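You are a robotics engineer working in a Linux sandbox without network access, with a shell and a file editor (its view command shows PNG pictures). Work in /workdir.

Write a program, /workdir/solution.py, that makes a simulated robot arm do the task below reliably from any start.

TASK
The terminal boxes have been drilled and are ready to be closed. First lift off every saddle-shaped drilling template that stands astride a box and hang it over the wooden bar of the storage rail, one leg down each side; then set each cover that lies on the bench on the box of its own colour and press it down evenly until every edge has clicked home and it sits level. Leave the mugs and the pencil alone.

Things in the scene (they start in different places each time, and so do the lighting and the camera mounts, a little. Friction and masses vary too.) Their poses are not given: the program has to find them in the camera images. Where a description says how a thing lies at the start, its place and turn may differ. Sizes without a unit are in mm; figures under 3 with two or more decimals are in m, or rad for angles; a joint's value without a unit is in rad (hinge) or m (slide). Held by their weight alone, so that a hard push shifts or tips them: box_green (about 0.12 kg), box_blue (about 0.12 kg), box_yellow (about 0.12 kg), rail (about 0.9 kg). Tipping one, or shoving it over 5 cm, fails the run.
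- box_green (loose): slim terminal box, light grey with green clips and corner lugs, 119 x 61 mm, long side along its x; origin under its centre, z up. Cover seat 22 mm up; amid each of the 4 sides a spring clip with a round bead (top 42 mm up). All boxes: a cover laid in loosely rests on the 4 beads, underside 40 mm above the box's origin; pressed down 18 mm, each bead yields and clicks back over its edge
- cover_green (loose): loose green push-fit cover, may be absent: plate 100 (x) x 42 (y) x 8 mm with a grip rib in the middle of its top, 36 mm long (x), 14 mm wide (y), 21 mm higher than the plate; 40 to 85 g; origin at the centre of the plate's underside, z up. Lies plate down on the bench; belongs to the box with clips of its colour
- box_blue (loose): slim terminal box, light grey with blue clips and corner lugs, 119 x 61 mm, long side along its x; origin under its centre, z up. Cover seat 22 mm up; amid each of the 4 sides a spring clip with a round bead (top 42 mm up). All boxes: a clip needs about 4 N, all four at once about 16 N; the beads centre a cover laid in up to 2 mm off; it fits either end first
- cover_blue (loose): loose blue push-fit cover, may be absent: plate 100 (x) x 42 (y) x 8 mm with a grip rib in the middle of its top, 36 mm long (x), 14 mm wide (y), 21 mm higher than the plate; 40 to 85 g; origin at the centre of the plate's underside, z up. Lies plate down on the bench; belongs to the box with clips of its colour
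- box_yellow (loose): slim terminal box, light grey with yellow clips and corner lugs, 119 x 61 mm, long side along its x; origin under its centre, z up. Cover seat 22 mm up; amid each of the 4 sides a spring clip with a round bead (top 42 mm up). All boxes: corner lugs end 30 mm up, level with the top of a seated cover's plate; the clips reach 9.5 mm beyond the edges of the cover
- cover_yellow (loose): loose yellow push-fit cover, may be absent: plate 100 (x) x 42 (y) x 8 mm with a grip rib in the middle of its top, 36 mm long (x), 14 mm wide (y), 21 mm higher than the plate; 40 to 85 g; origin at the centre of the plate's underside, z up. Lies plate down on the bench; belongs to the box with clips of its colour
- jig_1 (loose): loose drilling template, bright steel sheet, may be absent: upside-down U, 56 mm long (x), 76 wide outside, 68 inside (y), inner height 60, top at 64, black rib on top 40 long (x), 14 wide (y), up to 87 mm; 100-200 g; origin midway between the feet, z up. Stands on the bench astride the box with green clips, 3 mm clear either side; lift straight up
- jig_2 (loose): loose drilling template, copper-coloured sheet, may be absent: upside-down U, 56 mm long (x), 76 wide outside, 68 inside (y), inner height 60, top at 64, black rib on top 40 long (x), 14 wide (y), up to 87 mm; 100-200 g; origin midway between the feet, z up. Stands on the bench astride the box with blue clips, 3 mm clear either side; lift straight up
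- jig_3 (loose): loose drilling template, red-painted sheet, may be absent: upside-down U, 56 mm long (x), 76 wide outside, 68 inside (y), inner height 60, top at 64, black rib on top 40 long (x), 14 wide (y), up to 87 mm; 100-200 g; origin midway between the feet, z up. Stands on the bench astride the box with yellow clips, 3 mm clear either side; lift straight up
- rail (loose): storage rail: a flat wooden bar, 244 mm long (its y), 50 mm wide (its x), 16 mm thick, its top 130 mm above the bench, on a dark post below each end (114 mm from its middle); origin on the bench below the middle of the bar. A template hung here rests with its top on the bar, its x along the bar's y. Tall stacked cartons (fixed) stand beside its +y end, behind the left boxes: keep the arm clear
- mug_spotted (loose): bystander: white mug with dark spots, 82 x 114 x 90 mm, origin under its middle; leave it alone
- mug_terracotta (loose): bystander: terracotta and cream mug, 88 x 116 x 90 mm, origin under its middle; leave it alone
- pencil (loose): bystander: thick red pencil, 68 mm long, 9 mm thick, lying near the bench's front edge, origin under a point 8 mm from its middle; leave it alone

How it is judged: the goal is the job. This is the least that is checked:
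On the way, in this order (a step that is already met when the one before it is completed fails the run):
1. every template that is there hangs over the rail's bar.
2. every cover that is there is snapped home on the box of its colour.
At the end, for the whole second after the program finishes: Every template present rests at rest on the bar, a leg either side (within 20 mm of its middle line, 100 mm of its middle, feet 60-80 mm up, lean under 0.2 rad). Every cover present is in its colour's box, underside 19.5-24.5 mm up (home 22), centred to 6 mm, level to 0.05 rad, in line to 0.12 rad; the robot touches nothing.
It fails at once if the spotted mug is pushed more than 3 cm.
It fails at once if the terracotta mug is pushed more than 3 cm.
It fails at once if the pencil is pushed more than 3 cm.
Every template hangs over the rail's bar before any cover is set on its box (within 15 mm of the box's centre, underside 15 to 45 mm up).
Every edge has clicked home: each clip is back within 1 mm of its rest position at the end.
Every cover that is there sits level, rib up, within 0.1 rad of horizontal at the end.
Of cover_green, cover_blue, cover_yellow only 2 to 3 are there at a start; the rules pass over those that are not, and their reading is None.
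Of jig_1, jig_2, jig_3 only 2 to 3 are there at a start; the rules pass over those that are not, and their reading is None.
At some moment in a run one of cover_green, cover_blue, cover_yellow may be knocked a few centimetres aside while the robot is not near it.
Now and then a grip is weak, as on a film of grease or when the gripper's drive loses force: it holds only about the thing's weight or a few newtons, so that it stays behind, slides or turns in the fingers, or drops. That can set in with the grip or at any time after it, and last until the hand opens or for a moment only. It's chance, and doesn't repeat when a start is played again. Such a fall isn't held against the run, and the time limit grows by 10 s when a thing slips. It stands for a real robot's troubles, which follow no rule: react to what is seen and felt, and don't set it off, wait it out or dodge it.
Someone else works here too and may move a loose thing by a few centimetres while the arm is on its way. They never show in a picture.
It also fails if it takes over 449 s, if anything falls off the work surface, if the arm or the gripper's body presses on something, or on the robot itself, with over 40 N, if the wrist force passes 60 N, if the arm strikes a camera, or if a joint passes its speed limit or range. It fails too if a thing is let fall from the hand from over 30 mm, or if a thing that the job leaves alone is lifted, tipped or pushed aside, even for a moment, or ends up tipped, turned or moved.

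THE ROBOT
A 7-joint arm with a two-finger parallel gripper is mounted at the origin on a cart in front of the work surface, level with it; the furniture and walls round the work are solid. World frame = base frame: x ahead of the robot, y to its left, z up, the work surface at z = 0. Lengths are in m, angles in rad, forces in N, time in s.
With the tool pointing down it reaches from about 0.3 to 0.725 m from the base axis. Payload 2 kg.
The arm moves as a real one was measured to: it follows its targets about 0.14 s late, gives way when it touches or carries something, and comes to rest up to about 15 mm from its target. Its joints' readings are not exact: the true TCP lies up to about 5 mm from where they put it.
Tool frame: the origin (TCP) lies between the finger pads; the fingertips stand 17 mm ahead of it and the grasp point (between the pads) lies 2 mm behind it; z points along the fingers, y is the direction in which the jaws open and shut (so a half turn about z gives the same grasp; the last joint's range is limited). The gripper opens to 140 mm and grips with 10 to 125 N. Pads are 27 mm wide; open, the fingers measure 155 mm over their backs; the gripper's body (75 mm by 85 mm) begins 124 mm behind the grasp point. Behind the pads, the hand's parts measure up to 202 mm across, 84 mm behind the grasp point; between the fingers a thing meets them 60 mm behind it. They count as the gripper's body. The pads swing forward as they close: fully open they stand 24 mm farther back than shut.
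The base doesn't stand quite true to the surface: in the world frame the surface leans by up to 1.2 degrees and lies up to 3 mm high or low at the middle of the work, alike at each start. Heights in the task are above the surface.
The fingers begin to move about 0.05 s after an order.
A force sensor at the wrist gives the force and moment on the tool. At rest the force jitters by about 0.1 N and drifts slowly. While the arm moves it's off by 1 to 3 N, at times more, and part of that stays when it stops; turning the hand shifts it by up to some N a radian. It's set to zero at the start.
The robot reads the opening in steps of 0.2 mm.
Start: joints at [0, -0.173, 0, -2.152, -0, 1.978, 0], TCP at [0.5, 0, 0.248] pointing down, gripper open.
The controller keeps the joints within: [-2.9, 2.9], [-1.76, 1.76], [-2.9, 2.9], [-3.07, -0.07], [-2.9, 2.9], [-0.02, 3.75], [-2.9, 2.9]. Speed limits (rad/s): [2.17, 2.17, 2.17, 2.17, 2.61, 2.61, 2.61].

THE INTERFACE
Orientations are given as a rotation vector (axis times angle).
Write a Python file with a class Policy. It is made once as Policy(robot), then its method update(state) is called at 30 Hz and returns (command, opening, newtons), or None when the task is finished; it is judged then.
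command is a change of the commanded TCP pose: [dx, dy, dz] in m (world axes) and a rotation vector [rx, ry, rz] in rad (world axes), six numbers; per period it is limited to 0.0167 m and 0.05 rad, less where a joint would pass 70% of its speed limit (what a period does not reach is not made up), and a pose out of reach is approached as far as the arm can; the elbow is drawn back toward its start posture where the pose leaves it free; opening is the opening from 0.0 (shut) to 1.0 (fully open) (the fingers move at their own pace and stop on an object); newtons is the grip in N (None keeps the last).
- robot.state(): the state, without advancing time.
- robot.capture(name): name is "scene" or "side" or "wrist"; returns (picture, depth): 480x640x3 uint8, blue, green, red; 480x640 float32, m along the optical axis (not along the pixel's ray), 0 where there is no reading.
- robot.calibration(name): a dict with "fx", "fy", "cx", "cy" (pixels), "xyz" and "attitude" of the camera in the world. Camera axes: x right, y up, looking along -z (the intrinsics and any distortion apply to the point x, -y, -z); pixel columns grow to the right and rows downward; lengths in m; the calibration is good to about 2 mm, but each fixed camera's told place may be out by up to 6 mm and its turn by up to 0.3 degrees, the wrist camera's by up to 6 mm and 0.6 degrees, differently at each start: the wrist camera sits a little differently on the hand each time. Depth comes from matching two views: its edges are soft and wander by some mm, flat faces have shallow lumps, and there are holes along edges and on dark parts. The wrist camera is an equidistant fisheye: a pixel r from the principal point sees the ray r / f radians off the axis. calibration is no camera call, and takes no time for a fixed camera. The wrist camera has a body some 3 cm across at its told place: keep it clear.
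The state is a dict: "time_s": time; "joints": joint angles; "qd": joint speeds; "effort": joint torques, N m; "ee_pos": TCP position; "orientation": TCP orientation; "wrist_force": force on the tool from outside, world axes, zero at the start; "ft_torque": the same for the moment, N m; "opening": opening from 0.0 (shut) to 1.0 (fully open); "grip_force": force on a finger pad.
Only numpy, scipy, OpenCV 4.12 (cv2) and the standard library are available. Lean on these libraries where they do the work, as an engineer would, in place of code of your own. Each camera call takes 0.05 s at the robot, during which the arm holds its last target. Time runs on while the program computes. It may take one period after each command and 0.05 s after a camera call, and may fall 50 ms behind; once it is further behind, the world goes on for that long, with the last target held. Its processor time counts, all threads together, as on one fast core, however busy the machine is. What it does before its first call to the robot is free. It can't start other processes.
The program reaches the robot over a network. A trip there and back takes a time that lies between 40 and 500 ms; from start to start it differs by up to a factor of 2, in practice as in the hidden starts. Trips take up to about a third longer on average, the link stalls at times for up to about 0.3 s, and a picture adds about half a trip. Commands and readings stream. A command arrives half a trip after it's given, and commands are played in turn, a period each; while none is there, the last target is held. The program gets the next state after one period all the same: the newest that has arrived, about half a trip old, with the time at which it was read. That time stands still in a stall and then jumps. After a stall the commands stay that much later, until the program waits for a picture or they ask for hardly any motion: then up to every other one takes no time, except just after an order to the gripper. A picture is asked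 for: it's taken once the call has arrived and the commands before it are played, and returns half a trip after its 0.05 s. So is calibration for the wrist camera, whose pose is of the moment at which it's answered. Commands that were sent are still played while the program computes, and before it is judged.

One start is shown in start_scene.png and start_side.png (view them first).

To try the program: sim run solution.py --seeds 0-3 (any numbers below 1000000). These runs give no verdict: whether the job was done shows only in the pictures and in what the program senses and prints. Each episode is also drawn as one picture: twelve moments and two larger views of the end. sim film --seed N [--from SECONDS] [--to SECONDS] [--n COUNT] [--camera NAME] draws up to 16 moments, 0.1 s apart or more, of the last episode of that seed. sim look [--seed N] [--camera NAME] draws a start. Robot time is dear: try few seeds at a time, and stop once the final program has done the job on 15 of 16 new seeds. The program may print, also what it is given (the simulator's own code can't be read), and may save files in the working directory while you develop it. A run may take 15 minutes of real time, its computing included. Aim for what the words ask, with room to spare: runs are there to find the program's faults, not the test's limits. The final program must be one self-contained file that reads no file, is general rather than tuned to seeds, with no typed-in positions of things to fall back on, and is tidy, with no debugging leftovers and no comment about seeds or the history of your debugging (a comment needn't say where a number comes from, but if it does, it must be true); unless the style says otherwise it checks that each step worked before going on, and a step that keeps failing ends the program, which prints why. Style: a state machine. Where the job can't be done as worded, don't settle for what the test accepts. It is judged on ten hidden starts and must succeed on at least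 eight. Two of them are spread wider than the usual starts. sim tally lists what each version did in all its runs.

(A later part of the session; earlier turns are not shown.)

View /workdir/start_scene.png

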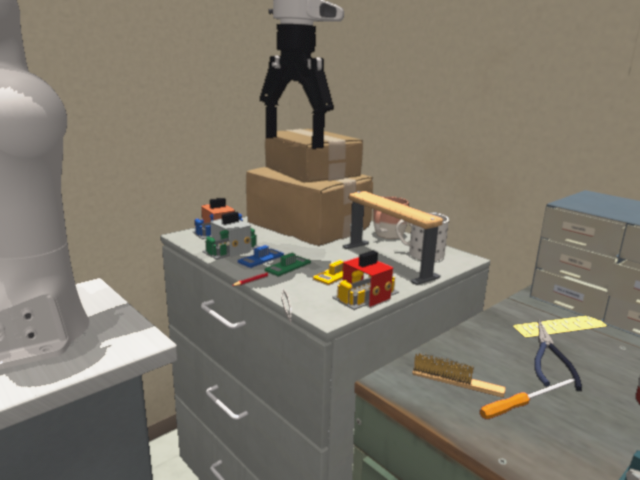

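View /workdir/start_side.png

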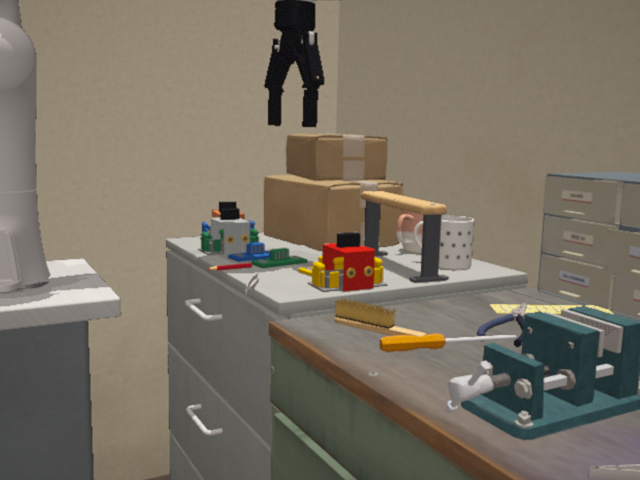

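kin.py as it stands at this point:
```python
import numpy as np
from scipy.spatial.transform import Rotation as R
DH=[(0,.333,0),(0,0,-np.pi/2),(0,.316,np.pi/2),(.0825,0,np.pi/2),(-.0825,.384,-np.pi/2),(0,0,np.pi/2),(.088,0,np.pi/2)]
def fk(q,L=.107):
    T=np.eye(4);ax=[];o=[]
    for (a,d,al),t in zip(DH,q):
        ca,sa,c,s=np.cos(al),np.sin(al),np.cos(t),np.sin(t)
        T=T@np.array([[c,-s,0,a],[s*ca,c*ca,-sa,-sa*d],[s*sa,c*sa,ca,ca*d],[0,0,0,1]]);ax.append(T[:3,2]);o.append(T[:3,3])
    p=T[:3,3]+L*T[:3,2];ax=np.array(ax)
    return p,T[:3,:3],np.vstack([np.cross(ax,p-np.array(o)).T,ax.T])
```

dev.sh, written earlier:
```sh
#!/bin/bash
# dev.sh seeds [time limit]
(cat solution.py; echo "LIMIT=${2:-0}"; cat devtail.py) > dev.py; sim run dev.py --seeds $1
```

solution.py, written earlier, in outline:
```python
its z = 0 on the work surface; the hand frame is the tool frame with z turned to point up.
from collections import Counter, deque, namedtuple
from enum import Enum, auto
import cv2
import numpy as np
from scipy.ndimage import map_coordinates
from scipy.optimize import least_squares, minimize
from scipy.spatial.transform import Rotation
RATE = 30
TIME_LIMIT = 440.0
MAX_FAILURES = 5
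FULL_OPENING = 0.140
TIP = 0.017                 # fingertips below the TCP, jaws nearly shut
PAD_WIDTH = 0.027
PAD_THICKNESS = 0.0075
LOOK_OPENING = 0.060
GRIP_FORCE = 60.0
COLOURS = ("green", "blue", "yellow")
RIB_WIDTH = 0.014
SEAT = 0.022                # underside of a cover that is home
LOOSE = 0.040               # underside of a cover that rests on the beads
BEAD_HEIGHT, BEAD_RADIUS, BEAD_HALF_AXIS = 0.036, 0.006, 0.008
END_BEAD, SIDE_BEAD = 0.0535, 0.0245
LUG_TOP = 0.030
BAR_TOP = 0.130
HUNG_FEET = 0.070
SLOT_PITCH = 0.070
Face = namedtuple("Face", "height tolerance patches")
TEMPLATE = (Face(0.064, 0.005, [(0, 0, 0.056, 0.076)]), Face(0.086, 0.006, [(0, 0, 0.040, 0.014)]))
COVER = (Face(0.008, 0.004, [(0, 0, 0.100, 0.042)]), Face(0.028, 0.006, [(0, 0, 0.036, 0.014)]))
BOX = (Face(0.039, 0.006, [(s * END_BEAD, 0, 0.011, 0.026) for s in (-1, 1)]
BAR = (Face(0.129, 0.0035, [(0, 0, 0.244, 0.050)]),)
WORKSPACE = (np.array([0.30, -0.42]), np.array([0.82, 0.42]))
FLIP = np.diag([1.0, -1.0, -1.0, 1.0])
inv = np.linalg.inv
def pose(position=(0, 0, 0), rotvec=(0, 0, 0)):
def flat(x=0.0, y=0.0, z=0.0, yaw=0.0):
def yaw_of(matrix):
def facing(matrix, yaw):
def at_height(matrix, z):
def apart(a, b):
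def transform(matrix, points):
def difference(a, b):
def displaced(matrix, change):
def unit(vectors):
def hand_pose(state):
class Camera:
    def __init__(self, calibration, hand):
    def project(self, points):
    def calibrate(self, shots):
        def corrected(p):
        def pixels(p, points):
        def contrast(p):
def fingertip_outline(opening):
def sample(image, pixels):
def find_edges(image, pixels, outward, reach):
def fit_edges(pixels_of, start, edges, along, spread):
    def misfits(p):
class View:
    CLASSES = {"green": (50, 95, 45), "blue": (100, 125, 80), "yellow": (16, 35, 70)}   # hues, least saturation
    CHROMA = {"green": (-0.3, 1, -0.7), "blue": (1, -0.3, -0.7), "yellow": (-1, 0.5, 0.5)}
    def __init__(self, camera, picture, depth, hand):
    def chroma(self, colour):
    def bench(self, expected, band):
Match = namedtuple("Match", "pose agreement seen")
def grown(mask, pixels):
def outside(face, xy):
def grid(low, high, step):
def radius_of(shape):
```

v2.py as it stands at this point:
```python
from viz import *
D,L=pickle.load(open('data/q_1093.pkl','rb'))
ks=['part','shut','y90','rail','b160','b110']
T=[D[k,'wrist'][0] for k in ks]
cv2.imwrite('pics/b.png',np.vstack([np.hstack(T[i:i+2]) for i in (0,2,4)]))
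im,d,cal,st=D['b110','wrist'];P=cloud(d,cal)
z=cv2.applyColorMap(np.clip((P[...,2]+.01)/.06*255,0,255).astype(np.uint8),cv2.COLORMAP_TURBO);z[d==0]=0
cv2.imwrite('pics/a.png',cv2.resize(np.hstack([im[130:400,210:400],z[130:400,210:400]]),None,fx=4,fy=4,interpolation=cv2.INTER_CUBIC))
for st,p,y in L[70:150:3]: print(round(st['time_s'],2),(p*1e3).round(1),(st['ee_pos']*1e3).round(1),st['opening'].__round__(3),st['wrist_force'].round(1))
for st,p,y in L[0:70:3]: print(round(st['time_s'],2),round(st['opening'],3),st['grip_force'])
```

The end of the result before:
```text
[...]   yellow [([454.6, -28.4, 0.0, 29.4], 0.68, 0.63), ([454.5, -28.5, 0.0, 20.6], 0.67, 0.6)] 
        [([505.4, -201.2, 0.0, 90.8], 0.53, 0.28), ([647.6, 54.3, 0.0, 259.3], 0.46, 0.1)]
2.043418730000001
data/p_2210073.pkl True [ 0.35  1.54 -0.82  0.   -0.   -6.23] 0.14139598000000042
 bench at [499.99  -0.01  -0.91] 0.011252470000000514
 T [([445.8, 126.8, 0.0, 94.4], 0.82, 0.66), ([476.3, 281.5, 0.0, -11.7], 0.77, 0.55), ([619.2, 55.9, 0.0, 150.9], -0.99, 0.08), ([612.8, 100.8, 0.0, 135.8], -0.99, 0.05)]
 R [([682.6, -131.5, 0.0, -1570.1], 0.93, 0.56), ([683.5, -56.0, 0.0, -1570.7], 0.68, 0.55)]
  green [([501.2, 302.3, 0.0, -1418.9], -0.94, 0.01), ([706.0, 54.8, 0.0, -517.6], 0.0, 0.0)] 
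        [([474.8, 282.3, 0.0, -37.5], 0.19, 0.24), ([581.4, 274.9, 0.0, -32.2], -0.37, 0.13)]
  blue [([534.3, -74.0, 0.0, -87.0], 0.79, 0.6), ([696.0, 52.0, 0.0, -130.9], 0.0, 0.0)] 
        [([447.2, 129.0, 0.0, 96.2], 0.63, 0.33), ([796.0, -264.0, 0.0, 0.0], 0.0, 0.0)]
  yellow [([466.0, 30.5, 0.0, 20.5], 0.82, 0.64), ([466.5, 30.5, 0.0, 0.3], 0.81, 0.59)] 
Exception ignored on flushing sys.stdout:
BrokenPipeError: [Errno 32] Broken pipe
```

```bash
cd /workdir; time ./dev.sh 1
```

```text
seed 1: ran (219.69 s, 14.17 s of it while the program computed)
  peaks (forces smoothed over 0.04 s; joint_speed as a share of its limit): {'wrist_N': 7.14, 'joint_speed': 0.46}; upsets: ['cover_blue knocked at 44.1 s']
  printed:
       0.1 s  CALIBRATE
       2.7 s  SURVEY
       4.6 s  PICK_TEMPLATE
      15.0 s  PICK_TEMPLATE failed 1 time(s): the jaws stopped at 11 mm, not on a rib
      15.0 s  WITHDRAW
      16.1 s  SURVEY
      19.9 s  PICK_TEMPLATE
      36.1 s  CARRY_TEMPLATE
      41.6 s  HANG_TEMPLATE
      46.3 s  bar check 0.89 0.51 0.0025
      55.9 s  INSPECT_RAIL
      58.1 s  1 of 2 templates hang
      60.5 s  SURVEY
      63.0 s  PICK_TEMPLATE
      78.7 s  CARRY_TEMPLATE
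      85.0 s  HANG_TEMPLATE
      89.9 s  bar check 0.80 0.27 0.0047
      97.4 s  INSPECT_RAIL
      99.7 s  2 of 2 templates hang
     102.1 s  SURVEY
     104.6 s  CHECK_COVER
     110.1 s  the blue cover's underside is [-2.9 -3.1 -2.9 -3.4] mm up
     110.1 s  CHECK_COVER failed 1 time(s): the cover is not home
     110.1 s  WITHDRAW
     111.2 s  SURVEY
     115.7 s  PICK_COVER
     131.3 s  PICK_COVER failed 1 time(s): the jaws stopped at 11 mm, not on a rib
     131.3 s  WITHDRAW
     132.5 s  SURVEY
     136.3 s  PICK_COVER
     154.2 s  PICK_COVER failed 2 time(s): the thing slides in the fingers
     154.2 s  WITHDRAW
     156.3 s  SURVEY
     160.0 s  PICK_COVER
     176.0 s  PICK_COVER failed 3 time(s): the jaws stopped at 11 mm, not on a rib
     176.0 s  WITHDRAW
     177.2 s  SURVEY
     180.8 s  PICK_COVER
     196.4 s  PICK_COVER failed 4 time(s): the jaws stopped at 11 mm, not on a rib
     196.4 s  WITHDRAW
     197.5 s  SURVEY
     201.1 s  PICK_COVER
     218.1 s  PICK_COVER failed 5 time(s): the jaws stopped at 11 mm, not on a rib
     218.1 s  giving up: PICK_COVER failed 5 time(s): the jaws stopped at 11 mm, not on a rib
    LOG data/r_828544.pkl
seed 1 drawn, picture: /workdir/pics/film_10_1.png
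1 run

real	4m2.743s
user	0m0.030s
sys	0m0.008s
```

```bash
cd /workdir; cat > an.py <<'E'
import sys,pickle,numpy as np
from solution import *
np.set_printoptions(suppress=True,linewidth=220,precision=1,floatmode='fixed')
def load(n): return pickle.load(open('data/r_%s.pkl'%n,'rb'))
CAL={'fx': 371.64829954431775, 'fy': 371.64829954431775, 'cx': 315.36916215441136, 'cy': 242.39398201471602,'xyz':[0,0,0],'attitude':[0,0,0]}
cam=Camera(CAL,np.eye(4))
def view(v):
    cam.mount=v['mount'];cam.white_balance=v['wb'];w=View(cam,v['im'],v['d'].astype(np.float32)/1e4,v['hand']);return w,Scan(w,v['bench'])
def S(m): return None if m is None else (np.r_[m[:3,3],yaw_of(m)]*1e3).round(1).tolist()
def M(ms): return [(S(m.pose),round(float(m.agreement),2),round(float(m.seen),2)) for m in ms]
def trace(L,a,b,k=3):
    for st,w,bias,o in [l for l in L if a<=l[0]['time_s']<=b][::k]:
        h=hand_pose(st);print('%6.2f'%st['time_s'],'p',h[:3,3]*1e3,'err',difference(w,h)*1e3,'bias',bias*1e3,'F',st['wrist_force'],'gap %.1f %.0f'%(st['opening']*140,st['grip_force']))
def sheet(V,a,b,f='pics/a.png'):
    T=[]
    for v in V:
        if a<=v['t']<=b:
            t=v['im'].copy();cv2.putText(t,'%.1f %s'%(v['t'],v['last'][:30]),(5,20),0,.7,(0,0,255),2);T.append(t)
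    while len(T)%3:T.append(T[0]*0)
    cv2.imwrite(f,np.vstack([np.hstack(T[i:i+3]) for i in range(0,len(T),3)]))
if __name__=='__main__':
    L,V,T=load(sys.argv[1]);a,b=float(sys.argv[3]),float(sys.argv[4])
    if sys.argv[2]=='t':trace(L,a,b,int(sys.argv[5]) if len(sys.argv)>5 else 3)
    else: sheet(V,a,b)
E
python3 an.py 828544 t 19.9 37 5; python3 an.py 828544 t 128 131.5 3; python3 an.py 828544 s 102 155
```

View /workdir/pics/a.png

```text
 21.00 p [495.4  -0.4 247.3] err [ 2.8 -1.0  2.8  5.9  1.2  9.6] bias [ 0.0  0.0 -0.0 -0.0 -0.0 -0.0] F [-0.0 -0.2 -0.1] gap 140.0 0
 21.18 p [495.4  -0.4 247.3] err [-11.8  -1.0   2.8   5.2   0.1   9.6] bias [ 0.0  0.0 -0.0 -0.0 -0.0 -0.0] F [-0.0 -0.3 -0.1] gap 140.0 0
 21.35 p [495.4  -0.4 247.3] err [-18.7  -0.5   2.7   4.9  -0.3   9.3] bias [ 0.0  0.0 -0.0 -0.0 -0.0 -0.0] F [-0.1 -0.2 -0.5] gap 123.9 0
 21.51 p [495.0  -0.5 247.1] err [-20.2  13.8   3.0   5.8  -1.1  -2.4] bias [ 0.0  0.0 -0.0 -0.0 -0.0 -0.0] F [ 0.1 -0.1 -0.3] gap 84.3 0
 21.68 p [489.9  -0.4 244.9] err [-19.3  44.7   5.3   6.4  -6.7 -28.2] bias [ 0.0  0.0 -0.0 -0.0 -0.0 -0.0] F [ 0.6 -0.1  0.3] gap 60.0 0
 21.82 p [486.1   2.0 244.9] err [-20.8  82.4   5.5   6.9  -7.2 -66.4] bias [ 0.0  0.0 -0.0 -0.0 -0.0 -0.0] F [ 0.2 -0.7  1.1] gap 60.0 0
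 22.01 p [482.7  20.6 245.8] err [-22.6 102.9   4.8   8.3  -5.6 -92.7] bias [ 0.0  0.0 -0.0 -0.0 -0.0 -0.0] F [ 0.1 -0.6 -0.8] gap 60.0 0
 22.18 p [478.2  57.2 246.0] err [-21.9  94.5   4.7   9.0  -5.0 -87.3] bias [ 0.0  0.0 -0.0 -0.0 -0.0 -0.0] F [ 0.3  0.0 -0.7] gap 60.0 0
 22.34 p [471.5  97.9 245.9] err [-16.6  64.0   4.8  10.5  -4.6 -67.3] bias [ 0.0  0.0 -0.0 -0.0 -0.0 -0.0] F [-0.9 -0.4  1.3] gap 60.0 0
 22.52 p [462.0 135.9 245.5] err [ -7.0  26.1  -6.1  13.3  -4.1 -40.6] bias [ 0.0  0.0 -0.0 -0.0 -0.0 -0.0] F [-0.7 -0.1  0.5] gap 60.0 0
 22.68 p [455.8 155.2 245.3] err [ -0.8   6.9 -35.6  15.9  -3.4 -25.4] bias [ 0.0  0.0 -0.0 -0.0 -0.0 -0.0] F [-0.1  0.4  0.7] gap 60.0 0
 22.84 p [455.0 158.1 245.1] err [  0.1   4.2 -72.1  15.9  -2.6 -20.3] bias [ 0.0  0.0 -0.0 -0.0 -0.0 -0.0] F [0.0 0.2 1.1] gap 60.0 0
 23.01 p [457.2 157.8 233.8] err [ -2.1   4.6 -90.4  12.5   5.6 -18.3] bias [ 0.0  0.0 -0.0 -0.0 -0.0 -0.0] F [0.4 0.2 2.6] gap 60.0 0
 23.18 p [458.0 157.8 201.2] err [ -2.9   4.7 -69.3   9.2   7.0 -16.8] bias [ 0.0  0.0 -0.0 -0.0 -0.0 -0.0] F [ 1.5 -0.4  0.6] gap 60.0 0
 23.35 p [456.5 158.5 160.5] err [ -1.4   3.9 -28.5   6.1  -0.2 -15.6] bias [ 0.0  0.0 -0.0 -0.0 -0.0 -0.0] F [-2.1 -0.8  0.1] gap 60.0 0
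 23.50 p [454.9 159.1 136.0] err [  0.2   3.3  -4.0   4.7  -8.1 -14.9] bias [ 0.0  0.0 -0.0 -0.0 -0.0 -0.0] F [-0.1 -1.0 -2.2] gap 60.0 0
 23.68 p [454.6 159.5 128.4] err [  0.5   3.0   3.6   4.1 -12.4 -14.3] bias [ 0.0  0.0 -0.0 -0.0 -0.0 -0.0] F [-0.4 -0.1  0.1] gap 60.0 0
 23.85 p [455.1 159.8 128.5] err [  0.1   2.6   3.5   3.2 -11.0 -14.1] bias [ 0.0  0.0 -0.0 -0.0 -0.0 -0.0] F [-0.0 -0.3  0.1] gap 60.0 0
 24.53 p [455.0 160.2 128.6] err [ -0.2   2.8   0.9   2.3 -10.8 -14.9] bias [ 0.1  0.7  1.4  0.6 -4.5 -5.4] F [-0.2 -0.1  0.0] gap 60.0 0
 24.71 p [455.0 160.2 128.6] err [ -0.9   4.0  -5.1   3.0 -10.3 -17.5] bias [  0.3   1.7   2.8   2.3  -9.1 -10.7] F [-0.2 -0.0 -0.1] gap 59.2 0
 24.87 p [455.6 160.8 128.8] err [ -2.2   4.6 -11.2   3.0  -7.7 -16.7] bias [  0.1   2.6   3.4   3.5 -12.3 -14.8] F [-0.4 -0.4  0.1] gap 34.1 0
 25.04 p [456.6 163.2 128.5] err [ -3.5   2.8 -13.4   1.2  -1.3 -10.7] bias [ -0.5   3.1   2.1   3.8 -13.7 -17.6] F [ 0.0 -0.3  0.3] gap 34.1 0
 25.20 p [455.7 165.3 125.5] err [ -2.5   0.7 -10.4  -0.6   3.8  -4.2] bias [ -1.3   3.4  -0.4   3.7 -13.3 -19.2] F [-0.0 -0.1  0.4] gap 34.1 0
 25.38 p [453.6 166.6 121.2] err [-0.4 -0.6 -6.1 -1.7  6.6  1.3] bias [ -1.7   3.3  -2.6   3.3 -11.5 -19.4] F [-0.7  0.3 -0.2] gap 34.1 0
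 25.53 p [452.3 167.1 118.3] err [ 0.9 -1.1 -3.1 -2.0  6.8  4.1] bias [ -1.7   3.1  -3.5   2.9 -10.3 -18.9] F [-0.3 -0.4 -0.4] gap 34.1 0
 25.69 p [451.6 167.1 116.1] err [ 1.6 -1.1 -1.0 -2.2  6.0  5.4] bias [ -1.7   3.1  -3.5   2.9 -10.3 -18.9] F [ 0.0  0.0 -0.1] gap 34.1 0
 25.88 p [451.3 166.9 114.2] err [ 1.9 -0.9  0.9 -2.0  4.1  6.0] bias [ -1.7   3.1  -3.5   2.9 -10.3 -18.9] F [0.1 0.3 0.0] gap 34.1 0
 26.04 p [451.3 166.8 113.5] err [ 1.9 -0.8  1.7 -2.1  3.2  6.4] bias [ -1.7   3.1  -3.5   2.9 -10.3 -18.9] F [-0.1 -0.2  0.1] gap 34.1 0
 26.73 p [451.2 167.0 113.5] err [  1.9  -1.2  -1.4  -3.1   3.6 -13.0] bias [ -0.9   2.9  -2.9   2.3  -8.6 -16.5] F [-0.2 -0.2 -0.0] gap 34.1 0
 26.90 p [451.2 167.0 113.5] err [  2.0  -1.1  -1.4  -3.1   3.5 -12.9] bias [  0.0   2.3  -2.0   0.5  -6.5 -13.4] F [-0.1 -0.2  0.1] gap 34.1 0
 27.07 p [451.4 166.9 113.0] err [ 1.8 -1.0 -0.9 -3.1  3.3 -4.6] bias [  0.9   1.6  -2.1  -1.6  -4.2 -14.6] F [-0.4  0.1  0.5] gap 34.1 0
 27.23 p [451.1 166.2 111.5] err [ 2.0 -0.3  0.6 -2.6  0.9  0.6] bias [  1.7   1.4  -2.1  -3.7  -3.4 -14.8] F [-0.4 -0.2  0.0] gap 34.1 0
 27.40 p [451.1 165.5 110.9] err [ 2.1  0.4  1.2 -2.5 -0.4  2.1] bias [  2.5   1.4  -1.9  -5.4  -3.4 -14.4] F [-0.4  0.0 -0.1] gap 34.1 0
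 27.56 p [451.1 165.1 110.6] err [ 2.1  0.8  1.5 -2.5 -1.1  3.4] bias [  3.4   1.6  -1.4  -7.3  -3.6 -13.5] F [-0.3 -0.3 -0.1] gap 34.1 0
 27.73 p [450.9 165.1 110.3] err [ 2.2  0.7  1.7 -2.4 -1.7  4.0] bias [  4.4   2.1  -0.9  -9.1  -4.1 -12.4] F [-0.5 -0.3 -0.1] gap 34.1 0
 27.90 p [450.8 165.5 110.3] err [ 2.4  0.4  1.8 -2.5 -1.8  4.0] bias [  5.4   2.2  -0.1 -11.0  -5.7  -9.9] F [-0.4 -0.2 -0.1] gap 34.1 0
 28.06 p [451.1 166.0 110.5] err [ 2.1 -0.2  1.5 -2.8 -1.3  3.8] bias [  6.3   2.3   0.6 -13.0  -6.9  -7.6] F [-0.4 -0.1 -0.0] gap 34.1 0
 28.23 p [452.2 167.0 111.2] err [ 1.0 -1.1  0.9 -3.1  0.5  2.6] bias [  6.8   2.0   1.0 -14.6  -7.1  -6.1] F [ 0.0 -0.3 -0.2] gap 34.1 0
 28.39 p [453.5 167.3 111.8] err [-0.3 -1.5  0.3 -2.0  2.7  0.6] bias [  6.9   1.6   1.1 -15.9  -6.6  -5.6] F [-0.0 -0.8  0.0] gap 34.1 0
 28.56 p [454.5 167.5 112.3] err [-1.3 -1.6 -0.3 -0.8  4.6 -1.5] bias [  6.6   1.1   1.1 -16.2  -5.4  -5.9] F [-0.4 -0.7  0.0] gap 34.1 0
 28.73 p [455.1 167.3 112.5] err [-2.0 -1.4 -0.4  0.3  5.5 -2.4] bias [  6.0   0.3   1.0 -16.2  -3.8  -6.5] F [-0.6 -0.2 -0.1] gap 34.1 0
 28.90 p [455.4 167.0 112.5] err [-2.2 -1.1 -0.4  0.6  5.6 -2.4] bias [  5.4  -0.0   0.6 -15.9  -1.4  -7.9] F [-0.4 -0.2 -0.2] gap 34.1 0
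 29.06 p [455.5 166.5 112.4] err [-2.3 -0.6 -0.3  0.6  5.3 -1.3] bias [  4.4  -0.3   0.2 -15.2   1.5  -8.7] F [-0.2 -0.1 -0.4] gap 34.1 0
 29.23 p [455.6 166.0 112.2] err [-2.5 -0.1 -0.1  0.6  5.0 -0.1] bias [  3.4  -0.4   0.0 -14.5   4.3  -8.9] F [-0.4  0.1 -0.3] gap 34.1 0
 29.38 p [455.6 165.6 111.9] err [-2.4  0.3  0.2  0.8  4.3  0.6] bias [  2.3  -0.3   0.0 -13.7   5.9  -8.8] F [-0.5  0.1  0.0] gap 34.1 0
 29.56 p [455.1 165.2 111.5] err [-1.9  0.7  0.6  1.4  2.3  1.1] bias [  1.6  -0.2   0.2 -12.9   6.8  -8.3] F [0.1 0.1 0.1] gap 34.1 0
 29.72 p [454.4 165.0 111.3] err [-1.3  0.9  0.8  2.0  0.3  1.1] bias [  1.1   0.1   0.4 -12.4   7.1  -7.1] F [-0.2 -0.1  0.2] gap 34.1 0
 29.89 p [453.9 165.0 111.2] err [-0.8  0.9  0.9  2.4 -1.0  0.8] bias [  0.8   0.6   0.9 -11.0   7.0  -6.1] F [-0.2 -0.2  0.1] gap 34.1 0
 30.06 p [453.6 165.1 111.1] err [-0.4  0.8 -0.7  2.6 -1.7  0.3] bias [ 0.7  1.2  1.3 -9.1  6.5 -5.4] F [-0.4 -0.2  0.2] gap 34.1 0
 30.23 p [453.4 165.4 111.1] err [-0.3  0.5 -4.9  2.6 -1.9 -0.3] bias [ 0.6  1.4  1.3 -7.1  5.1 -5.5] F [-0.4 -0.1  0.0] gap 34.1 0
 30.40 p [453.3 165.7 111.1] err [-0.1  0.2 -9.0  2.6 -1.9 -1.1] bias [ 0.4  1.5  1.3 -5.2  3.4 -5.7] F [-0.3  0.2 -0.1] gap 34.1 0
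 30.57 p [453.0 165.8 110.5] err [  0.2   0.2 -12.5   2.9  -3.2  -1.3] bias [ 0.3  1.6  1.3 -3.2  1.8 -6.6] F [ 0.1 -0.1  0.2] gap 34.1 0
 30.73 p [452.1 165.4 108.0] err [  1.0   0.6 -13.5   4.3  -7.5  -1.1] bias [ 0.5  1.7  1.3 -2.1  0.1 -7.9] F [-0.7  0.3  0.1] gap 34.1 0
 30.90 p [453.0 165.5 104.1] err [  0.1   0.4 -12.1   4.2  -7.9  -0.7] bias [ 0.8  2.0  1.3 -0.3 -2.6 -8.8] F [-0.2 -0.4  0.5] gap 34.1 0
 31.07 p [453.8 165.6  99.9] err [-0.7  0.4 -9.6  3.7 -7.0 -0.2] bias [ 0.7  2.2  1.3  2.1 -5.0 -9.2] F [-0.3 -0.2  0.0] gap 34.1 0
 31.23 p [454.3 165.8  96.5] err [-1.1  0.2 -7.5  3.0 -5.2  0.0] bias [ 0.4  2.5  1.3  3.3 -6.9 -9.3] F [-0.6  0.2  0.5] gap 34.1 0
 31.38 p [454.6 165.8  94.5] err [-1.4  0.2 -6.3  2.0 -2.8  0.1] bias [-0.0  2.7  1.3  4.1 -8.0 -9.3] F [-0.6 -0.4  0.5] gap 34.1 0
 31.55 p [454.5 165.9  93.1] err [-1.3  0.1 -5.6  1.2 -0.3 -0.1] bias [-0.7  2.9  1.3  4.5 -8.3 -9.2] F [-0.6 -0.4  0.2] gap 34.1 0
 31.73 p [454.2 166.0  92.0] err [-1.0  0.0 -5.1  0.6  1.5 -0.5] bias [-1.1  3.0  1.3  4.7 -8.1 -9.5] F [-0.9 -0.3  0.4] gap 34.1 0
 31.89 p [453.7 166.2  91.2] err [-0.6 -0.1 -5.0  0.3  2.3 -1.1] bias [-1.3  2.9  1.3  5.1 -7.5 -9.9] F [-0.6 -0.0  0.0] gap 34.1 0
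 32.07 p [453.1 166.2  90.4] err [ 0.0 -0.2 -4.9  0.3  2.3 -1.7] bias [ -1.4   2.7   1.3   5.4  -5.6 -10.3] F [-0.4 -0.0 -0.0] gap 34.1 0
 32.23 p [452.8 166.1  89.9] err [ 0.4 -0.1 -5.1  0.3  2.2 -1.7] bias [ -1.3   2.5   1.3   5.8  -3.8 -11.8] F [-0.8 -0.3  0.0] gap 34.1 0
 32.38 p [452.5 165.8  89.5] err [ 0.7  0.3 -5.3  0.5  1.6 -1.2] bias [ -1.2   2.6   1.3   6.3  -2.4 -13.2] F [-0.5  0.0  0.1] gap 34.1 0
 32.57 p [452.4 165.2  88.9] err [ 0.8  0.8 -5.4  0.9  0.4 -0.2] bias [ -0.8   2.7   1.3   7.1  -2.1 -13.4] F [-0.6 -0.2  0.2] gap 34.1 0
 32.73 p [452.2 164.8  88.1] err [ 1.0  1.3 -5.3  1.3 -0.9  0.6] bias [ -0.4   3.1   1.3   8.3  -2.2 -13.3] F [-0.7 -0.4  0.5] gap 34.1 0
 32.88 p [452.3 164.6  87.4] err [ 0.9  1.5 -5.2  1.4 -1.3  1.1] bias [  0.2   3.5   1.3   9.7  -2.8 -12.9] F [-0.6 -0.0  0.5] gap 34.1 0
 33.05 p [452.5 164.6  86.6] err [ 0.6  1.5 -4.4  1.3 -1.1  1.2] bias [  0.4   4.2   1.3  11.0  -4.0 -11.6] F [-0.8 -0.2  0.6] gap 34.1 0
 33.23 p [453.0 164.7  85.8] err [ 0.2  1.3  0.0  1.0 -0.3  1.2] bias [  0.5   4.9  -2.4  12.0  -4.5 -10.6] F [-0.8 -0.4  0.6] gap 34.1 0
 33.38 p [453.4 165.0  85.3] err [-0.3  1.0  0.5  0.6  0.7  1.1] bias [  0.5   4.9  -2.4  12.0  -4.5 -10.6] F [-0.8 -0.5  0.1] gap 34.1 0
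 33.57 p [453.7 165.6  85.2] err [-0.5  0.5  0.6  0.2  1.9  0.1] bias [  0.5   4.9  -2.4  12.0  -4.5 -10.6] F [-1.0 -0.0  0.1] gap 29.9 0
 33.73 p [454.4 166.1  85.5] err [-1.3 -0.1  0.3 -0.7  4.0 -0.2] bias [  0.5   4.9  -2.4  12.0  -4.5 -10.6] F [-0.5 -0.4  3.0] gap 11.1 61
 33.90 p [454.5 166.1  85.5] err [-1.3 -0.0  0.3 -0.7  4.1 -0.0] bias [  0.5   4.9  -2.4  12.0  -4.5 -10.6] F [-0.9 -0.4  2.5] gap 11.1 61
 34.06 p [454.5 166.1  85.5] err [-1.3 -0.0  0.3 -0.7  4.1 -0.1] bias [ -0.2   4.8  -1.2  11.2  -2.0 -10.7] F [-0.9 -0.4  2.5] gap 11.1 61
 34.23 p [454.5 166.1  85.5] err [-1.3 -0.0  0.4 -0.7  4.1 -0.1] bias [ -1.0   4.8   0.0  10.4   0.4 -10.8] F [-0.9 -0.4  2.4] gap 11.1 61
 34.39 p [454.5 166.1  85.5] err [-1.3 -0.1  3.4 -0.7  4.1 -0.1] bias [ -1.8   4.7   0.0   9.6   2.8 -11.0] F [-0.9 -0.5  2.5] gap 11.1 61
 34.56 p [454.5 166.1  85.5] err [-1.3 -0.1  9.6 -0.7  4.1 -0.2] bias [ -2.5   4.7   0.0   8.8   5.3 -11.2] F [-0.9 -0.7  2.6] gap 11.1 61
 34.73 p [454.5 166.1  85.5] err [-1.3 -0.1 16.1 -0.7  4.0 -0.1] bias [ -3.3   4.6   0.0   8.0   7.7 -11.3] F [-0.9 -0.7  2.5] gap 11.1 61
 34.89 p [454.0 166.1  85.6] err [-0.9 -0.1 19.8 -0.1  2.3 -0.4] bias [ -3.8   4.5   0.0   7.5   9.5 -11.6] F [-0.1 -0.7 -1.3] gap 11.1 61
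 35.06 p [452.1 165.8  86.5] err [ 1.0  0.1 19.3  2.9 -6.2 -1.3] bias [ -3.8   4.5   0.0   7.6   9.4 -11.7] F [-0.3 -0.3 -2.0] gap 11.1 61
 35.23 p [451.9 166.0  90.4] err [  1.2  -0.0  15.4   4.5 -10.8  -1.7] bias [ -3.8   4.5   0.0   7.6   9.4 -11.7] F [-1.2 -0.3 -1.5] gap 11.1 61
 35.40 p [452.2 166.1  93.7] err [  1.0  -0.1  12.2   4.3 -10.0  -1.7] bias [ -3.8   4.5   0.0   7.6   9.4 -11.7] F [-0.5  0.0 -1.7] gap 11.1 61
 35.56 p [452.2 166.0  94.3] err [ 1.0 -0.1 11.5  4.2 -9.6 -1.8] bias [ -3.8   4.5   0.0   7.6   9.4 -11.7] F [-0.6 -0.4 -1.7] gap 11.1 61
 36.15 p [452.1 166.0  94.3] err [ 1.1 -0.1 12.9  4.2 -9.9 -1.7] bias [ -3.3   4.4   0.0   9.6   6.1 -12.9] F [-0.7 -0.3 -1.7] gap 11.1 61
 36.33 p [452.1 166.0  94.3] err [  1.1  -0.1  18.6   4.3 -10.0  -1.7] bias [ -2.6   4.3   0.0  12.1   1.9 -14.5] F [-0.7 -0.4 -1.6] gap 11.1 61
 36.50 p [452.2 165.9  94.4] err [ 0.9 -0.0 27.7  4.2 -9.8 -1.4] bias [ -2.0   4.3   0.0  14.6  -2.3 -16.0] F [-0.6 -0.3 -2.0] gap 11.1 61
 36.65 p [452.9 165.7  96.0] err [ 0.2  0.1 37.9  3.2 -7.1 -0.6] bias [ -1.7   4.3   0.0  16.4  -5.1 -16.4] F [-0.7 -0.2 -1.8] gap 11.1 61
 36.83 p [453.8 165.3 103.1] err [-0.8  0.4 44.1  1.8 -3.2  0.9] bias [ -1.8   4.4   0.0  17.1  -6.5 -16.3] F [-1.2 -1.1 -2.8] gap 11.1 61
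 37.00 p [454.5 165.2 114.1] err [-1.5  0.4 46.1  0.3  0.3  1.8] bias [ -2.2   4.7   0.0  17.4  -6.9 -15.9] F [-0.4 -0.6 -1.1] gap 11.1 61
128.00 p [434.8 -65.5  53.1] err [ -2.8   0.3 -11.4   1.2   8.5   4.2] bias [ 4.8 -5.0  0.3 -0.9  6.7 14.6] F [0.5 0.3 0.1] gap 28.0 0
128.11 p [434.1 -65.7  51.7] err [ -2.1   0.5 -12.4   0.8   5.5   2.5] bias [ 4.3 -5.0  0.3 -0.2  8.1 15.2] F [ 0.4 -0.4  0.5] gap 28.0 0
128.18 p [433.2 -65.7  50.1] err [ -1.2   0.5 -12.8   0.4   1.9   1.1] bias [ 4.1 -4.8  0.3 -0.1  8.6 15.5] F [0.6 0.5 0.2] gap 28.0 0
128.31 p [431.5 -65.7  47.0] err [  0.5   0.5 -11.4  -0.4  -4.6  -1.0] bias [ 4.1 -4.6  0.3 -0.2  8.1 15.4] F [ 0.0 -0.4  0.8] gap 28.0 0
128.40 p [430.9 -65.8  44.7] err [  1.1   0.6 -10.4  -0.6  -7.6  -2.2] bias [ 4.2 -4.3  0.3 -0.3  6.9 15.0] F [0.3 0.3 0.3] gap 28.0 0
128.51 p [430.4 -65.9  42.0] err [ 1.6  0.7 -8.8 -0.8 -9.8 -3.1] bias [ 4.5 -4.1  0.3 -0.6  5.2 14.5] F [ 0.4  0.1 -0.0] gap 28.0 0
128.60 p [430.3 -65.9  40.0] err [  1.7   0.7  -7.6  -0.8 -10.9  -3.5] bias [ 4.8 -3.8  0.3 -1.1  3.3 13.9] F [0.2 0.1 1.0] gap 28.0 0
128.70 p [430.5 -65.8  38.1] err [  1.5   0.6  -6.4  -0.6 -11.1  -3.9] bias [ 5.3 -3.5  0.3 -1.6  1.3 13.2] F [0.4 0.3 0.5] gap 28.0 0
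128.80 p [430.9 -65.6  36.6] err [  1.1   0.4  -5.6  -0.4 -10.4  -4.5] bias [ 5.5 -3.4  0.3 -1.9 -1.1 12.4] F [ 0.2 -0.3 -0.1] gap 28.0 0
128.90 p [431.5 -65.5  35.5] err [ 0.5  0.3 -4.9 -0.0 -9.2 -5.1] bias [ 5.6 -3.4  0.3 -2.0 -2.9 11.6] F [0.3 0.2 0.5] gap 28.0 0
129.00 p [432.2 -65.4  34.7] err [-0.2  0.2 -4.5  0.3 -7.5 -5.7] bias [ 5.6 -3.3  0.3 -2.0 -4.3 10.6] F [-0.0  0.3  0.5] gap 28.0 0
129.11 p [433.0 -65.3  34.1] err [-1.0  0.1 -4.3  0.7 -5.4 -6.2] bias [ 5.5 -3.3  0.3 -1.8 -5.4  9.5] F [-0.1  0.3  0.2] gap 28.0 0
129.20 p [433.7 -65.3  33.6] err [-1.7  0.0 -4.2  1.1 -3.7 -6.6] bias [ 5.2 -3.3  0.3 -1.7 -6.2  8.3] F [-0.0  0.4  0.1] gap 28.0 0
129.31 p [434.3 -65.3  33.2] err [-2.3  0.1 -4.2  1.4 -2.0 -6.7] bias [ 4.9 -3.2  0.3 -1.5 -6.7  6.6] F [ 0.4 -0.0 -0.2] gap 28.0 0
129.41 p [434.7 -65.4  32.8] err [-2.7  0.2 -4.2  1.6 -0.7 -6.6] bias [ 4.4 -3.2  0.3 -0.8 -6.9  4.6] F [-0.3  0.1  0.0] gap 28.0 0
129.51 p [435.1 -65.6  32.6] err [-3.1  0.4 -4.4  1.8  0.2 -6.4] bias [ 3.8 -3.1  0.3  0.2 -6.9  2.8] F [-0.5  0.4 -0.1] gap 28.0 0
129.61 p [435.3 -65.8  32.3] err [-3.3  0.6 -4.5  1.9  0.8 -6.1] bias [ 3.3 -3.0  0.3  1.1 -6.8  0.9] F [-0.3  0.4  0.0] gap 28.0 0
129.69 p [435.4 -65.9  32.0] err [-3.4  0.7 -4.6  2.0  1.1 -5.7] bias [ 2.7 -2.9  0.3  2.1 -6.6 -0.1] F [-0.4  0.2  0.1] gap 28.0 0
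129.81 p [435.4 -66.2  31.7] err [-3.4  1.0 -4.7  2.0  1.1 -5.2] bias [ 1.9 -2.7  0.3  3.2 -5.9 -1.1] F [-0.2  0.2  0.3] gap 28.0 0
129.91 p [435.3 -66.4  31.4] err [-3.3  1.2 -4.8  2.0  0.9 -4.6] bias [ 1.1 -2.5  0.3  4.2 -5.3 -2.0] F [-0.1  0.1  0.2] gap 28.0 0
130.01 p [435.1 -66.7  31.1] err [-3.1  1.5 -4.9  1.9  0.4 -4.1] bias [ 0.5 -2.3  0.3  5.2 -5.0 -2.8] F [0.1 0.4 0.0] gap 28.0 0
130.10 p [434.9 -66.9  30.8] err [-2.9  1.7 -5.0  1.9 -0.1 -3.6] bias [-0.0 -2.0  0.3  6.2 -4.9 -3.5] F [-0.1  0.5  0.1] gap 28.0 0
130.20 p [434.4 -67.0  30.4] err [-2.4  1.8 -5.0  1.7 -0.9 -3.1] bias [-0.5 -1.7  0.3  7.1 -5.1 -4.1] F [0.6 0.3 0.2] gap 28.0 0
130.30 p [433.7 -67.0  29.9] err [-1.7  1.8 -4.9  1.6 -1.7 -2.8] bias [-0.8 -1.3  0.3  8.0 -5.3 -4.6] F [0.1 0.1 0.3] gap 28.0 0
130.41 p [433.0 -67.1  29.4] err [-0.9  1.9 -4.4  1.5 -2.4 -2.4] bias [-1.1 -0.7  0.3  8.9 -5.7 -5.0] F [0.4 0.3 0.1] gap 28.0 0
130.51 p [432.4 -67.0  28.9] err [-0.3  1.8 -3.9  1.5 -2.7 -2.4] bias [-1.2 -0.1  0.3  9.8 -6.2 -6.2] F [0.0 0.3 0.3] gap 28.0 0
130.61 p [431.9 -66.9  28.5] err [ 0.1  1.7 -3.5  1.4 -2.8 -2.3] bias [-1.2  0.4  0.3 10.6 -7.2 -7.3] F [0.2 0.3 0.5] gap 28.0 0
130.68 p [431.6 -66.8  28.1] err [ 0.4  1.6  0.2  1.1 -2.7 -1.8] bias [-1.2  0.4 -3.0 10.6 -7.2 -7.3] F [ 0.2 -0.2  0.3] gap 28.0 0
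130.81 p [431.2 -66.2  27.7] err [ 0.8  1.1  0.5  0.1 -2.6 -0.7] bias [-1.2  0.4 -3.0 10.6 -7.2 -7.3] F [0.2 0.6 0.4] gap 28.0 0
130.90 p [431.1 -65.8  27.6] err [ 0.9  0.6  0.7 -0.7 -2.3  0.0] bias [-1.2  0.4 -3.0 10.6 -7.2 -7.3] F [0.3 0.6 0.1] gap 28.0 0
131.01 p [431.2 -65.3  27.4] err [ 0.8  0.1  0.9 -1.5 -1.7  0.7] bias [-1.2  0.4 -3.0 10.6 -7.2 -7.3] F [0.1 0.4 0.1] gap 16.1 0
131.10 p [431.9 -65.3  28.0] err [ 0.1  0.1  0.3 -1.5  0.4  1.0] bias [-1.2  0.4 -3.0 10.6 -7.2 -7.3] F [ 0.6  0.3 -0.4] gap 10.9 60
131.20 p [431.6 -65.2  27.8] err [ 0.4  0.0  0.5 -1.6  0.0  1.1] bias [-1.2  0.4 -3.0 10.6 -7.2 -7.3] F [0.0 0.1 1.2] gap 10.9 60
131.31 p [431.7 -65.2  27.8] err [ 0.3  0.0  0.5 -1.5  0.1  1.0] bias [-1.2  0.4 -3.0 10.6 -7.2 -7.3] F [0.2 0.2 1.3] gap 10.9 60
131.41 p [431.7 -65.2  27.8] err [ 0.3  0.0  0.5 -1.6  0.1  1.0] bias [-1.2  0.4 -3.0 10.6 -7.2 -7.3] F [0.2 0.2 1.3] gap 10.9 60
131.48 p [431.7 -65.2  27.8] err [ 0.4  0.0  0.5 -1.6  0.0  1.0] bias [-1.2  0.4 -3.0 10.6 -7.2 -7.3] F [0.3 0.2 1.3] gap 10.9 60
```

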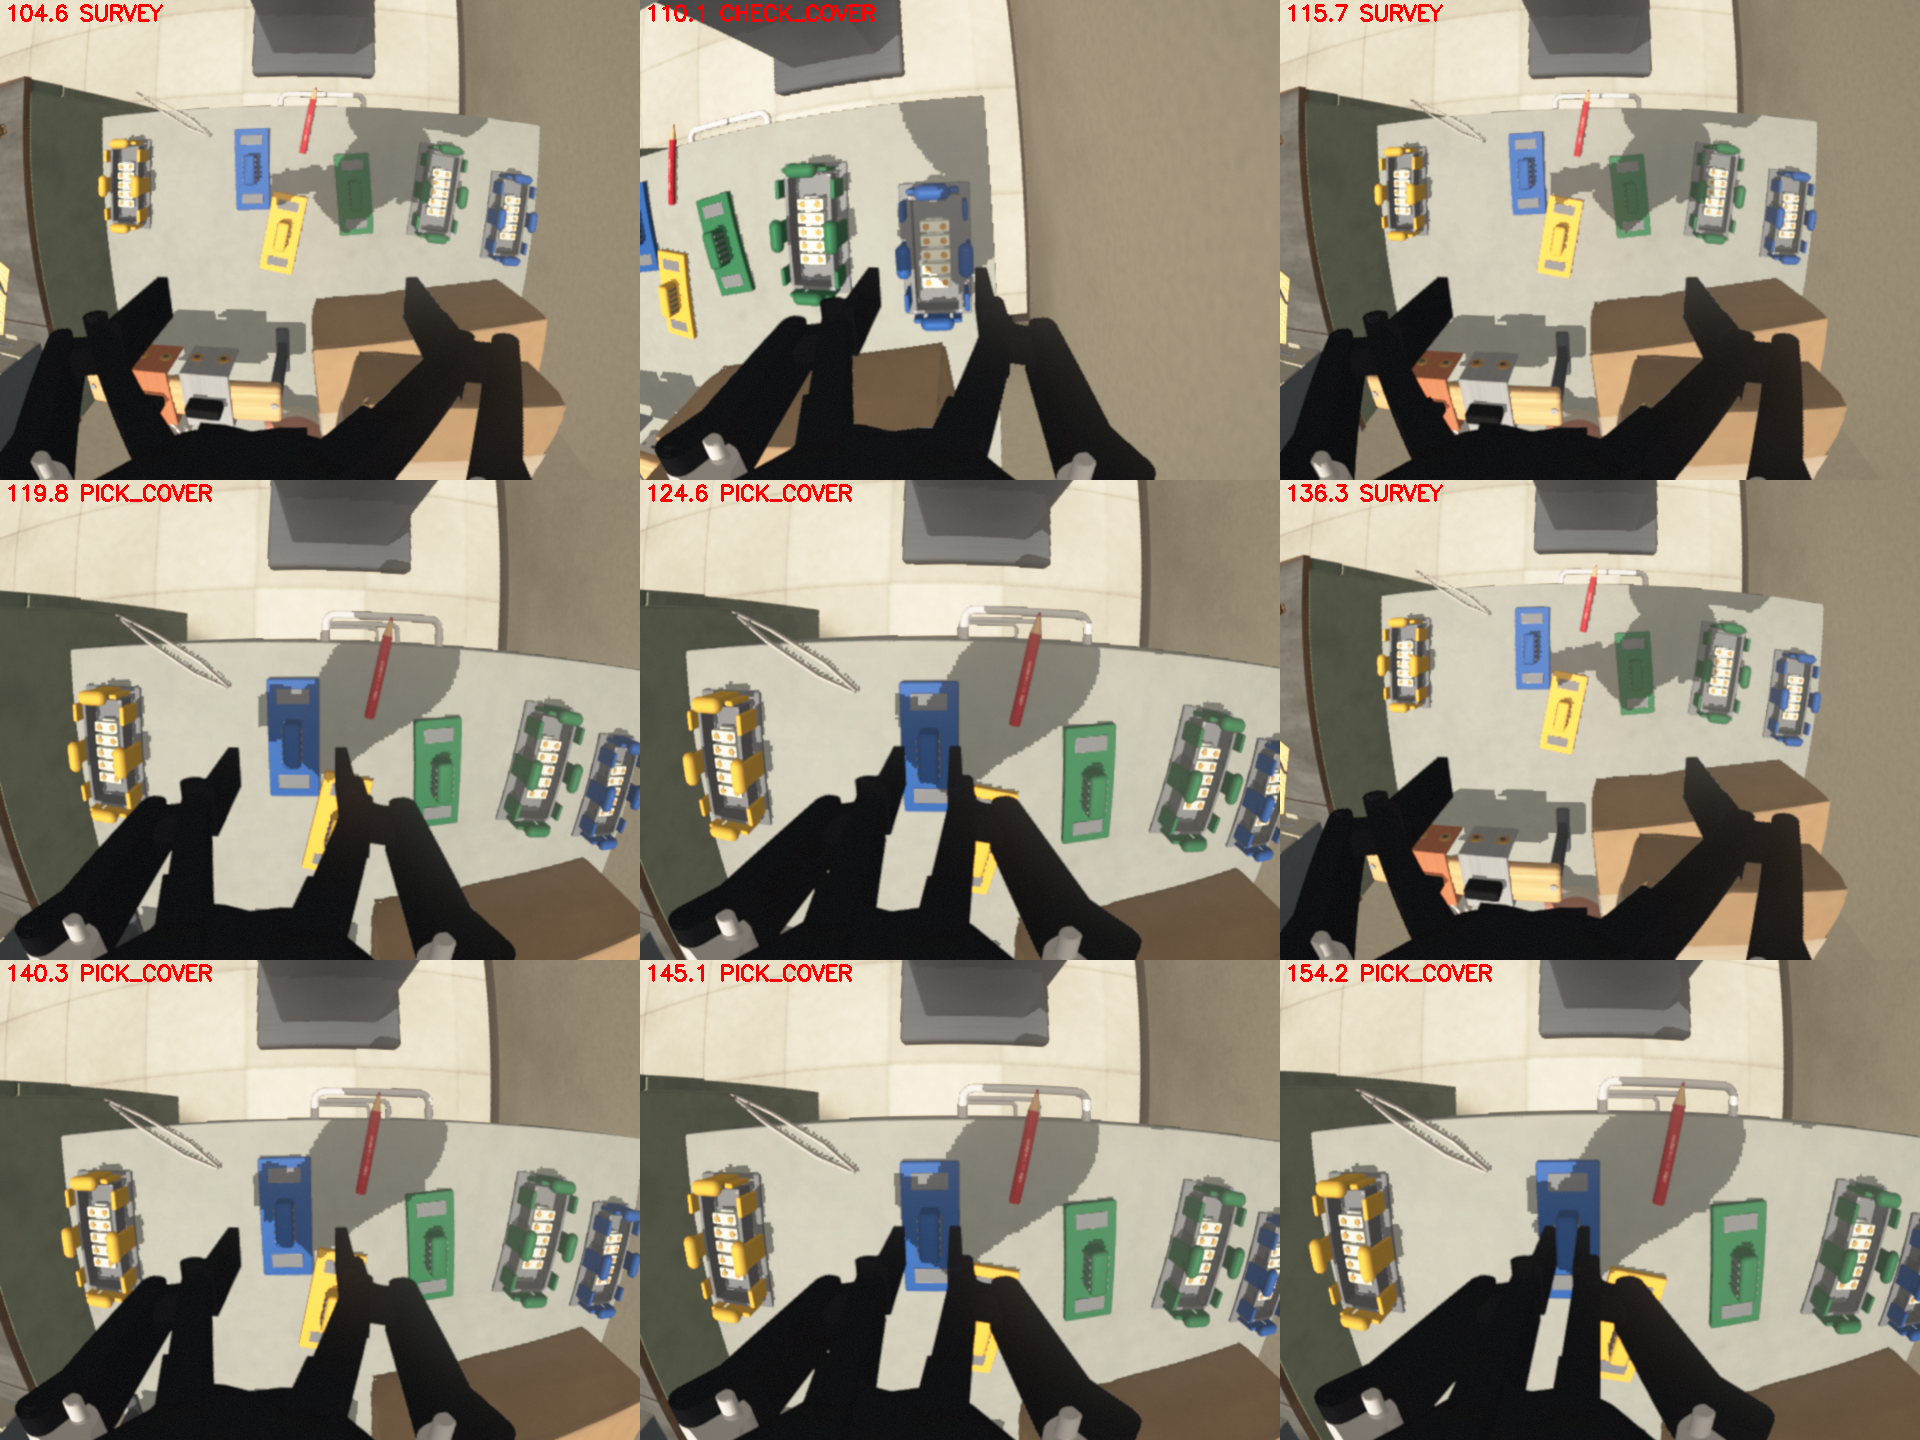

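```bash
cd /workdir; which gcc cc g++ clang; cat > id.py <<'E'
from an import *
from kin import *
from scipy.optimize import least_squares
np.set_printoptions(precision=2)
L,V,T=load(828544)
def frames(q):
    T=np.eye(4);o=[]
    for (a,d,al),t in zip(DH,q):
        ca,sa,c,s=np.cos(al),np.sin(al),np.cos(t),np.sin(t)
        T=T@np.array([[c,-s,0,a],[s*ca,c*ca,-sa,-sa*d],[s*sa,c*sa,ca,ca*d],[0,0,0,1]]);o.append(T)
    return o
def Y(q):
    F=frames(q);y=np.zeros((7,28))
    for k in range(7):
        for i in range(k+1):
            z=F[i][:3,2];w=np.cross([0,0,1],z)
            y[i,4*k]=w@(F[k][:3,3]-F[i][:3,3]);y[i,4*k+1:4*k+4]=w@F[k][:3,:3]
    return y
t=np.array([l[0]['time_s'] for l in L]);q=np.array([l[0]['joints'] for l in L]);qd=np.array([l[0]['qd'] for l in L]);ef=np.array([l[0]['effort'] for l in L]);gf=np.array([l[0]['grip_force'] for l in L])
_,u=np.unique(t,return_index=True)
from scipy.ndimage import gaussian_filter1d as G
qs=G(qd[u],1,axis=0);v=np.gradient(q[u],t[u],axis=0);acc=np.gradient(qs,t[u],axis=0)
A=[];b=[];J=[];VV=[]
for n,i in enumerate(u):
    if gf[i]>0 or np.abs(acc[n]).max()>.25: continue
    y=Y(q[i])
    for j in range(7):
        if abs(v[n,j])>.004:
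            e=np.zeros(21);e[j]=np.sign(v[n,j]);e[7+j]=v[n,j];e[14+j]=1;A.append(np.r_[y[j],e]);b.append(ef[i,j]);J.append(j);VV.append(v[n,j])
A=np.array(A);b=np.array(b);J=np.array(J);VV=np.array(VV)
th=np.linalg.lstsq(A,b,rcond=1e-6)[0];r=A@th-b
print('f',th[28:35],'visc',th[35:42],'off',th[42:]);print([(int((J==j).sum()),round(r[J==j].std(),2)) for j in range(7)])
for j in range(7):
    fr=(b-A[:,:28]@th[:28]-A[:,42:]@th[42:])*np.sign(VV)
    print(j,[round(float(np.median(fr[(J==j)&(abs(VV)>lo)&(abs(VV)<hi)])),2) for lo,hi in((.004,.008),(.008,.016),(.016,.04),(.04,.1),(.1,.3),(.3,2))])
# static stiffness
tg=[displaced(l[1],l[2]) for l in L];rows=[]
for i in range(15,len(L)):
    if gf[i]==0 and np.abs(difference(tg[i],tg[i-11])).max()<3e-4 and np.abs(q[i]-q[i-3]).max()<1.2e-3 and t[i]>3:
        Jm=fk(q[i],.3339)[2];rows.append((q[i],Jm,np.linalg.pinv(Jm)@difference(tg[i],hand_pose(L[i][0])),np.linalg.svd(Jm)[2][-1],ef[i]-Y(q[i])@th[:28]-th[42:]))
print(len(rows))
def res(p):
    o=[]
    for qq,Jm,dq,n,tau in rows:
        J0=fk(qq,p[9])[2];K=J0.T@np.diag([p[7]]*3+[p[8]]*3)@J0+np.diag(p[:7]);e=K@dq-tau;k=K@n;o.append(e-k*(k@e)/(k@k))
    return np.concatenate(o)
p0=np.array([40,30,50,25,35,25,10,750,15,.3339])
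for l in (.3339,.107):
    p0[9]=l;print(l,res(p0).reshape(-1,7).std(0))
    f=least_squares(res,p0,loss='soft_l1',f_scale=.1,x_scale=p0);print(f.x,f.fun.reshape(-1,7).std(0))
np.save('th.npy',th)
E
python3 id.py 2>&1 | grep -v Warn
```

```text
  return _methods._mean(a, axis=axis, dtype=dtype,
  ret = ret.dtype.type(ret / rcount)
f [1.21 1.42 0.50 0.94 0.80 0.34 0.38] visc [-0.87  0.11 -0.28  0.11  1.27  0.03 -0.03] off [ -0.40 -12.69  -0.03  13.66   0.14  14.68  -0.00]
[(995, np.float64(0.13)), (912, np.float64(0.16)), (974, np.float64(0.08)), (802, np.float64(0.11)), (289, np.float64(0.18)), (1188, np.float64(0.03)), (372, np.float64(0.06))]
0 [1.2, 1.2, 1.19, 1.15, 0.95, nan]
1 [1.44, 1.44, 1.4, 1.4, 1.43, 1.36]
2 [0.5, 0.5, 0.49, 0.47, 0.56, 0.4]
3 [0.92, 0.95, 0.96, 0.89, 1.0, 0.92]
4 [0.84, 0.85, 0.84, 0.82, nan, nan]
5 [0.35, 0.35, 0.34, 0.34, 0.37, 0.39]
6 [0.39, 0.39, 0.39, 0.38, 0.37, 0.35]
131
0.3339 [1.39 0.69 1.07 1.33 0.73 0.79 0.04]
[ 72.58  13.60  23.49  49.04  35.34  10.74  11.65 -44.34  11.59   0.16] [0.08 0.47 0.26 0.54 0.05 0.10 0.04]
0.107 [1.00 0.96 0.85 0.96 0.12 0.24 0.04]
[ 72.58  13.61  23.49  49.04  35.34  10.74  11.65 -44.34  11.59   0.16] [0.08 0.47 0.26 0.54 0.05 0.10 0.04]
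which: no gcc in (/usr/local/sbin:/usr/local/bin:/usr/sbin:/usr/bin:/sbin:/bin)
which: no cc in (/usr/local/sbin:/usr/local/bin:/usr/sbin:/usr/bin:/sbin:/bin)
which: no g++ in (/usr/local/sbin:/usr/local/bin:/usr/sbin:/usr/bin:/sbin:/bin)
which: no clang in (/usr/local/sbin:/usr/local/bin:/usr/sbin:/usr/bin:/sbin:/bin)
```

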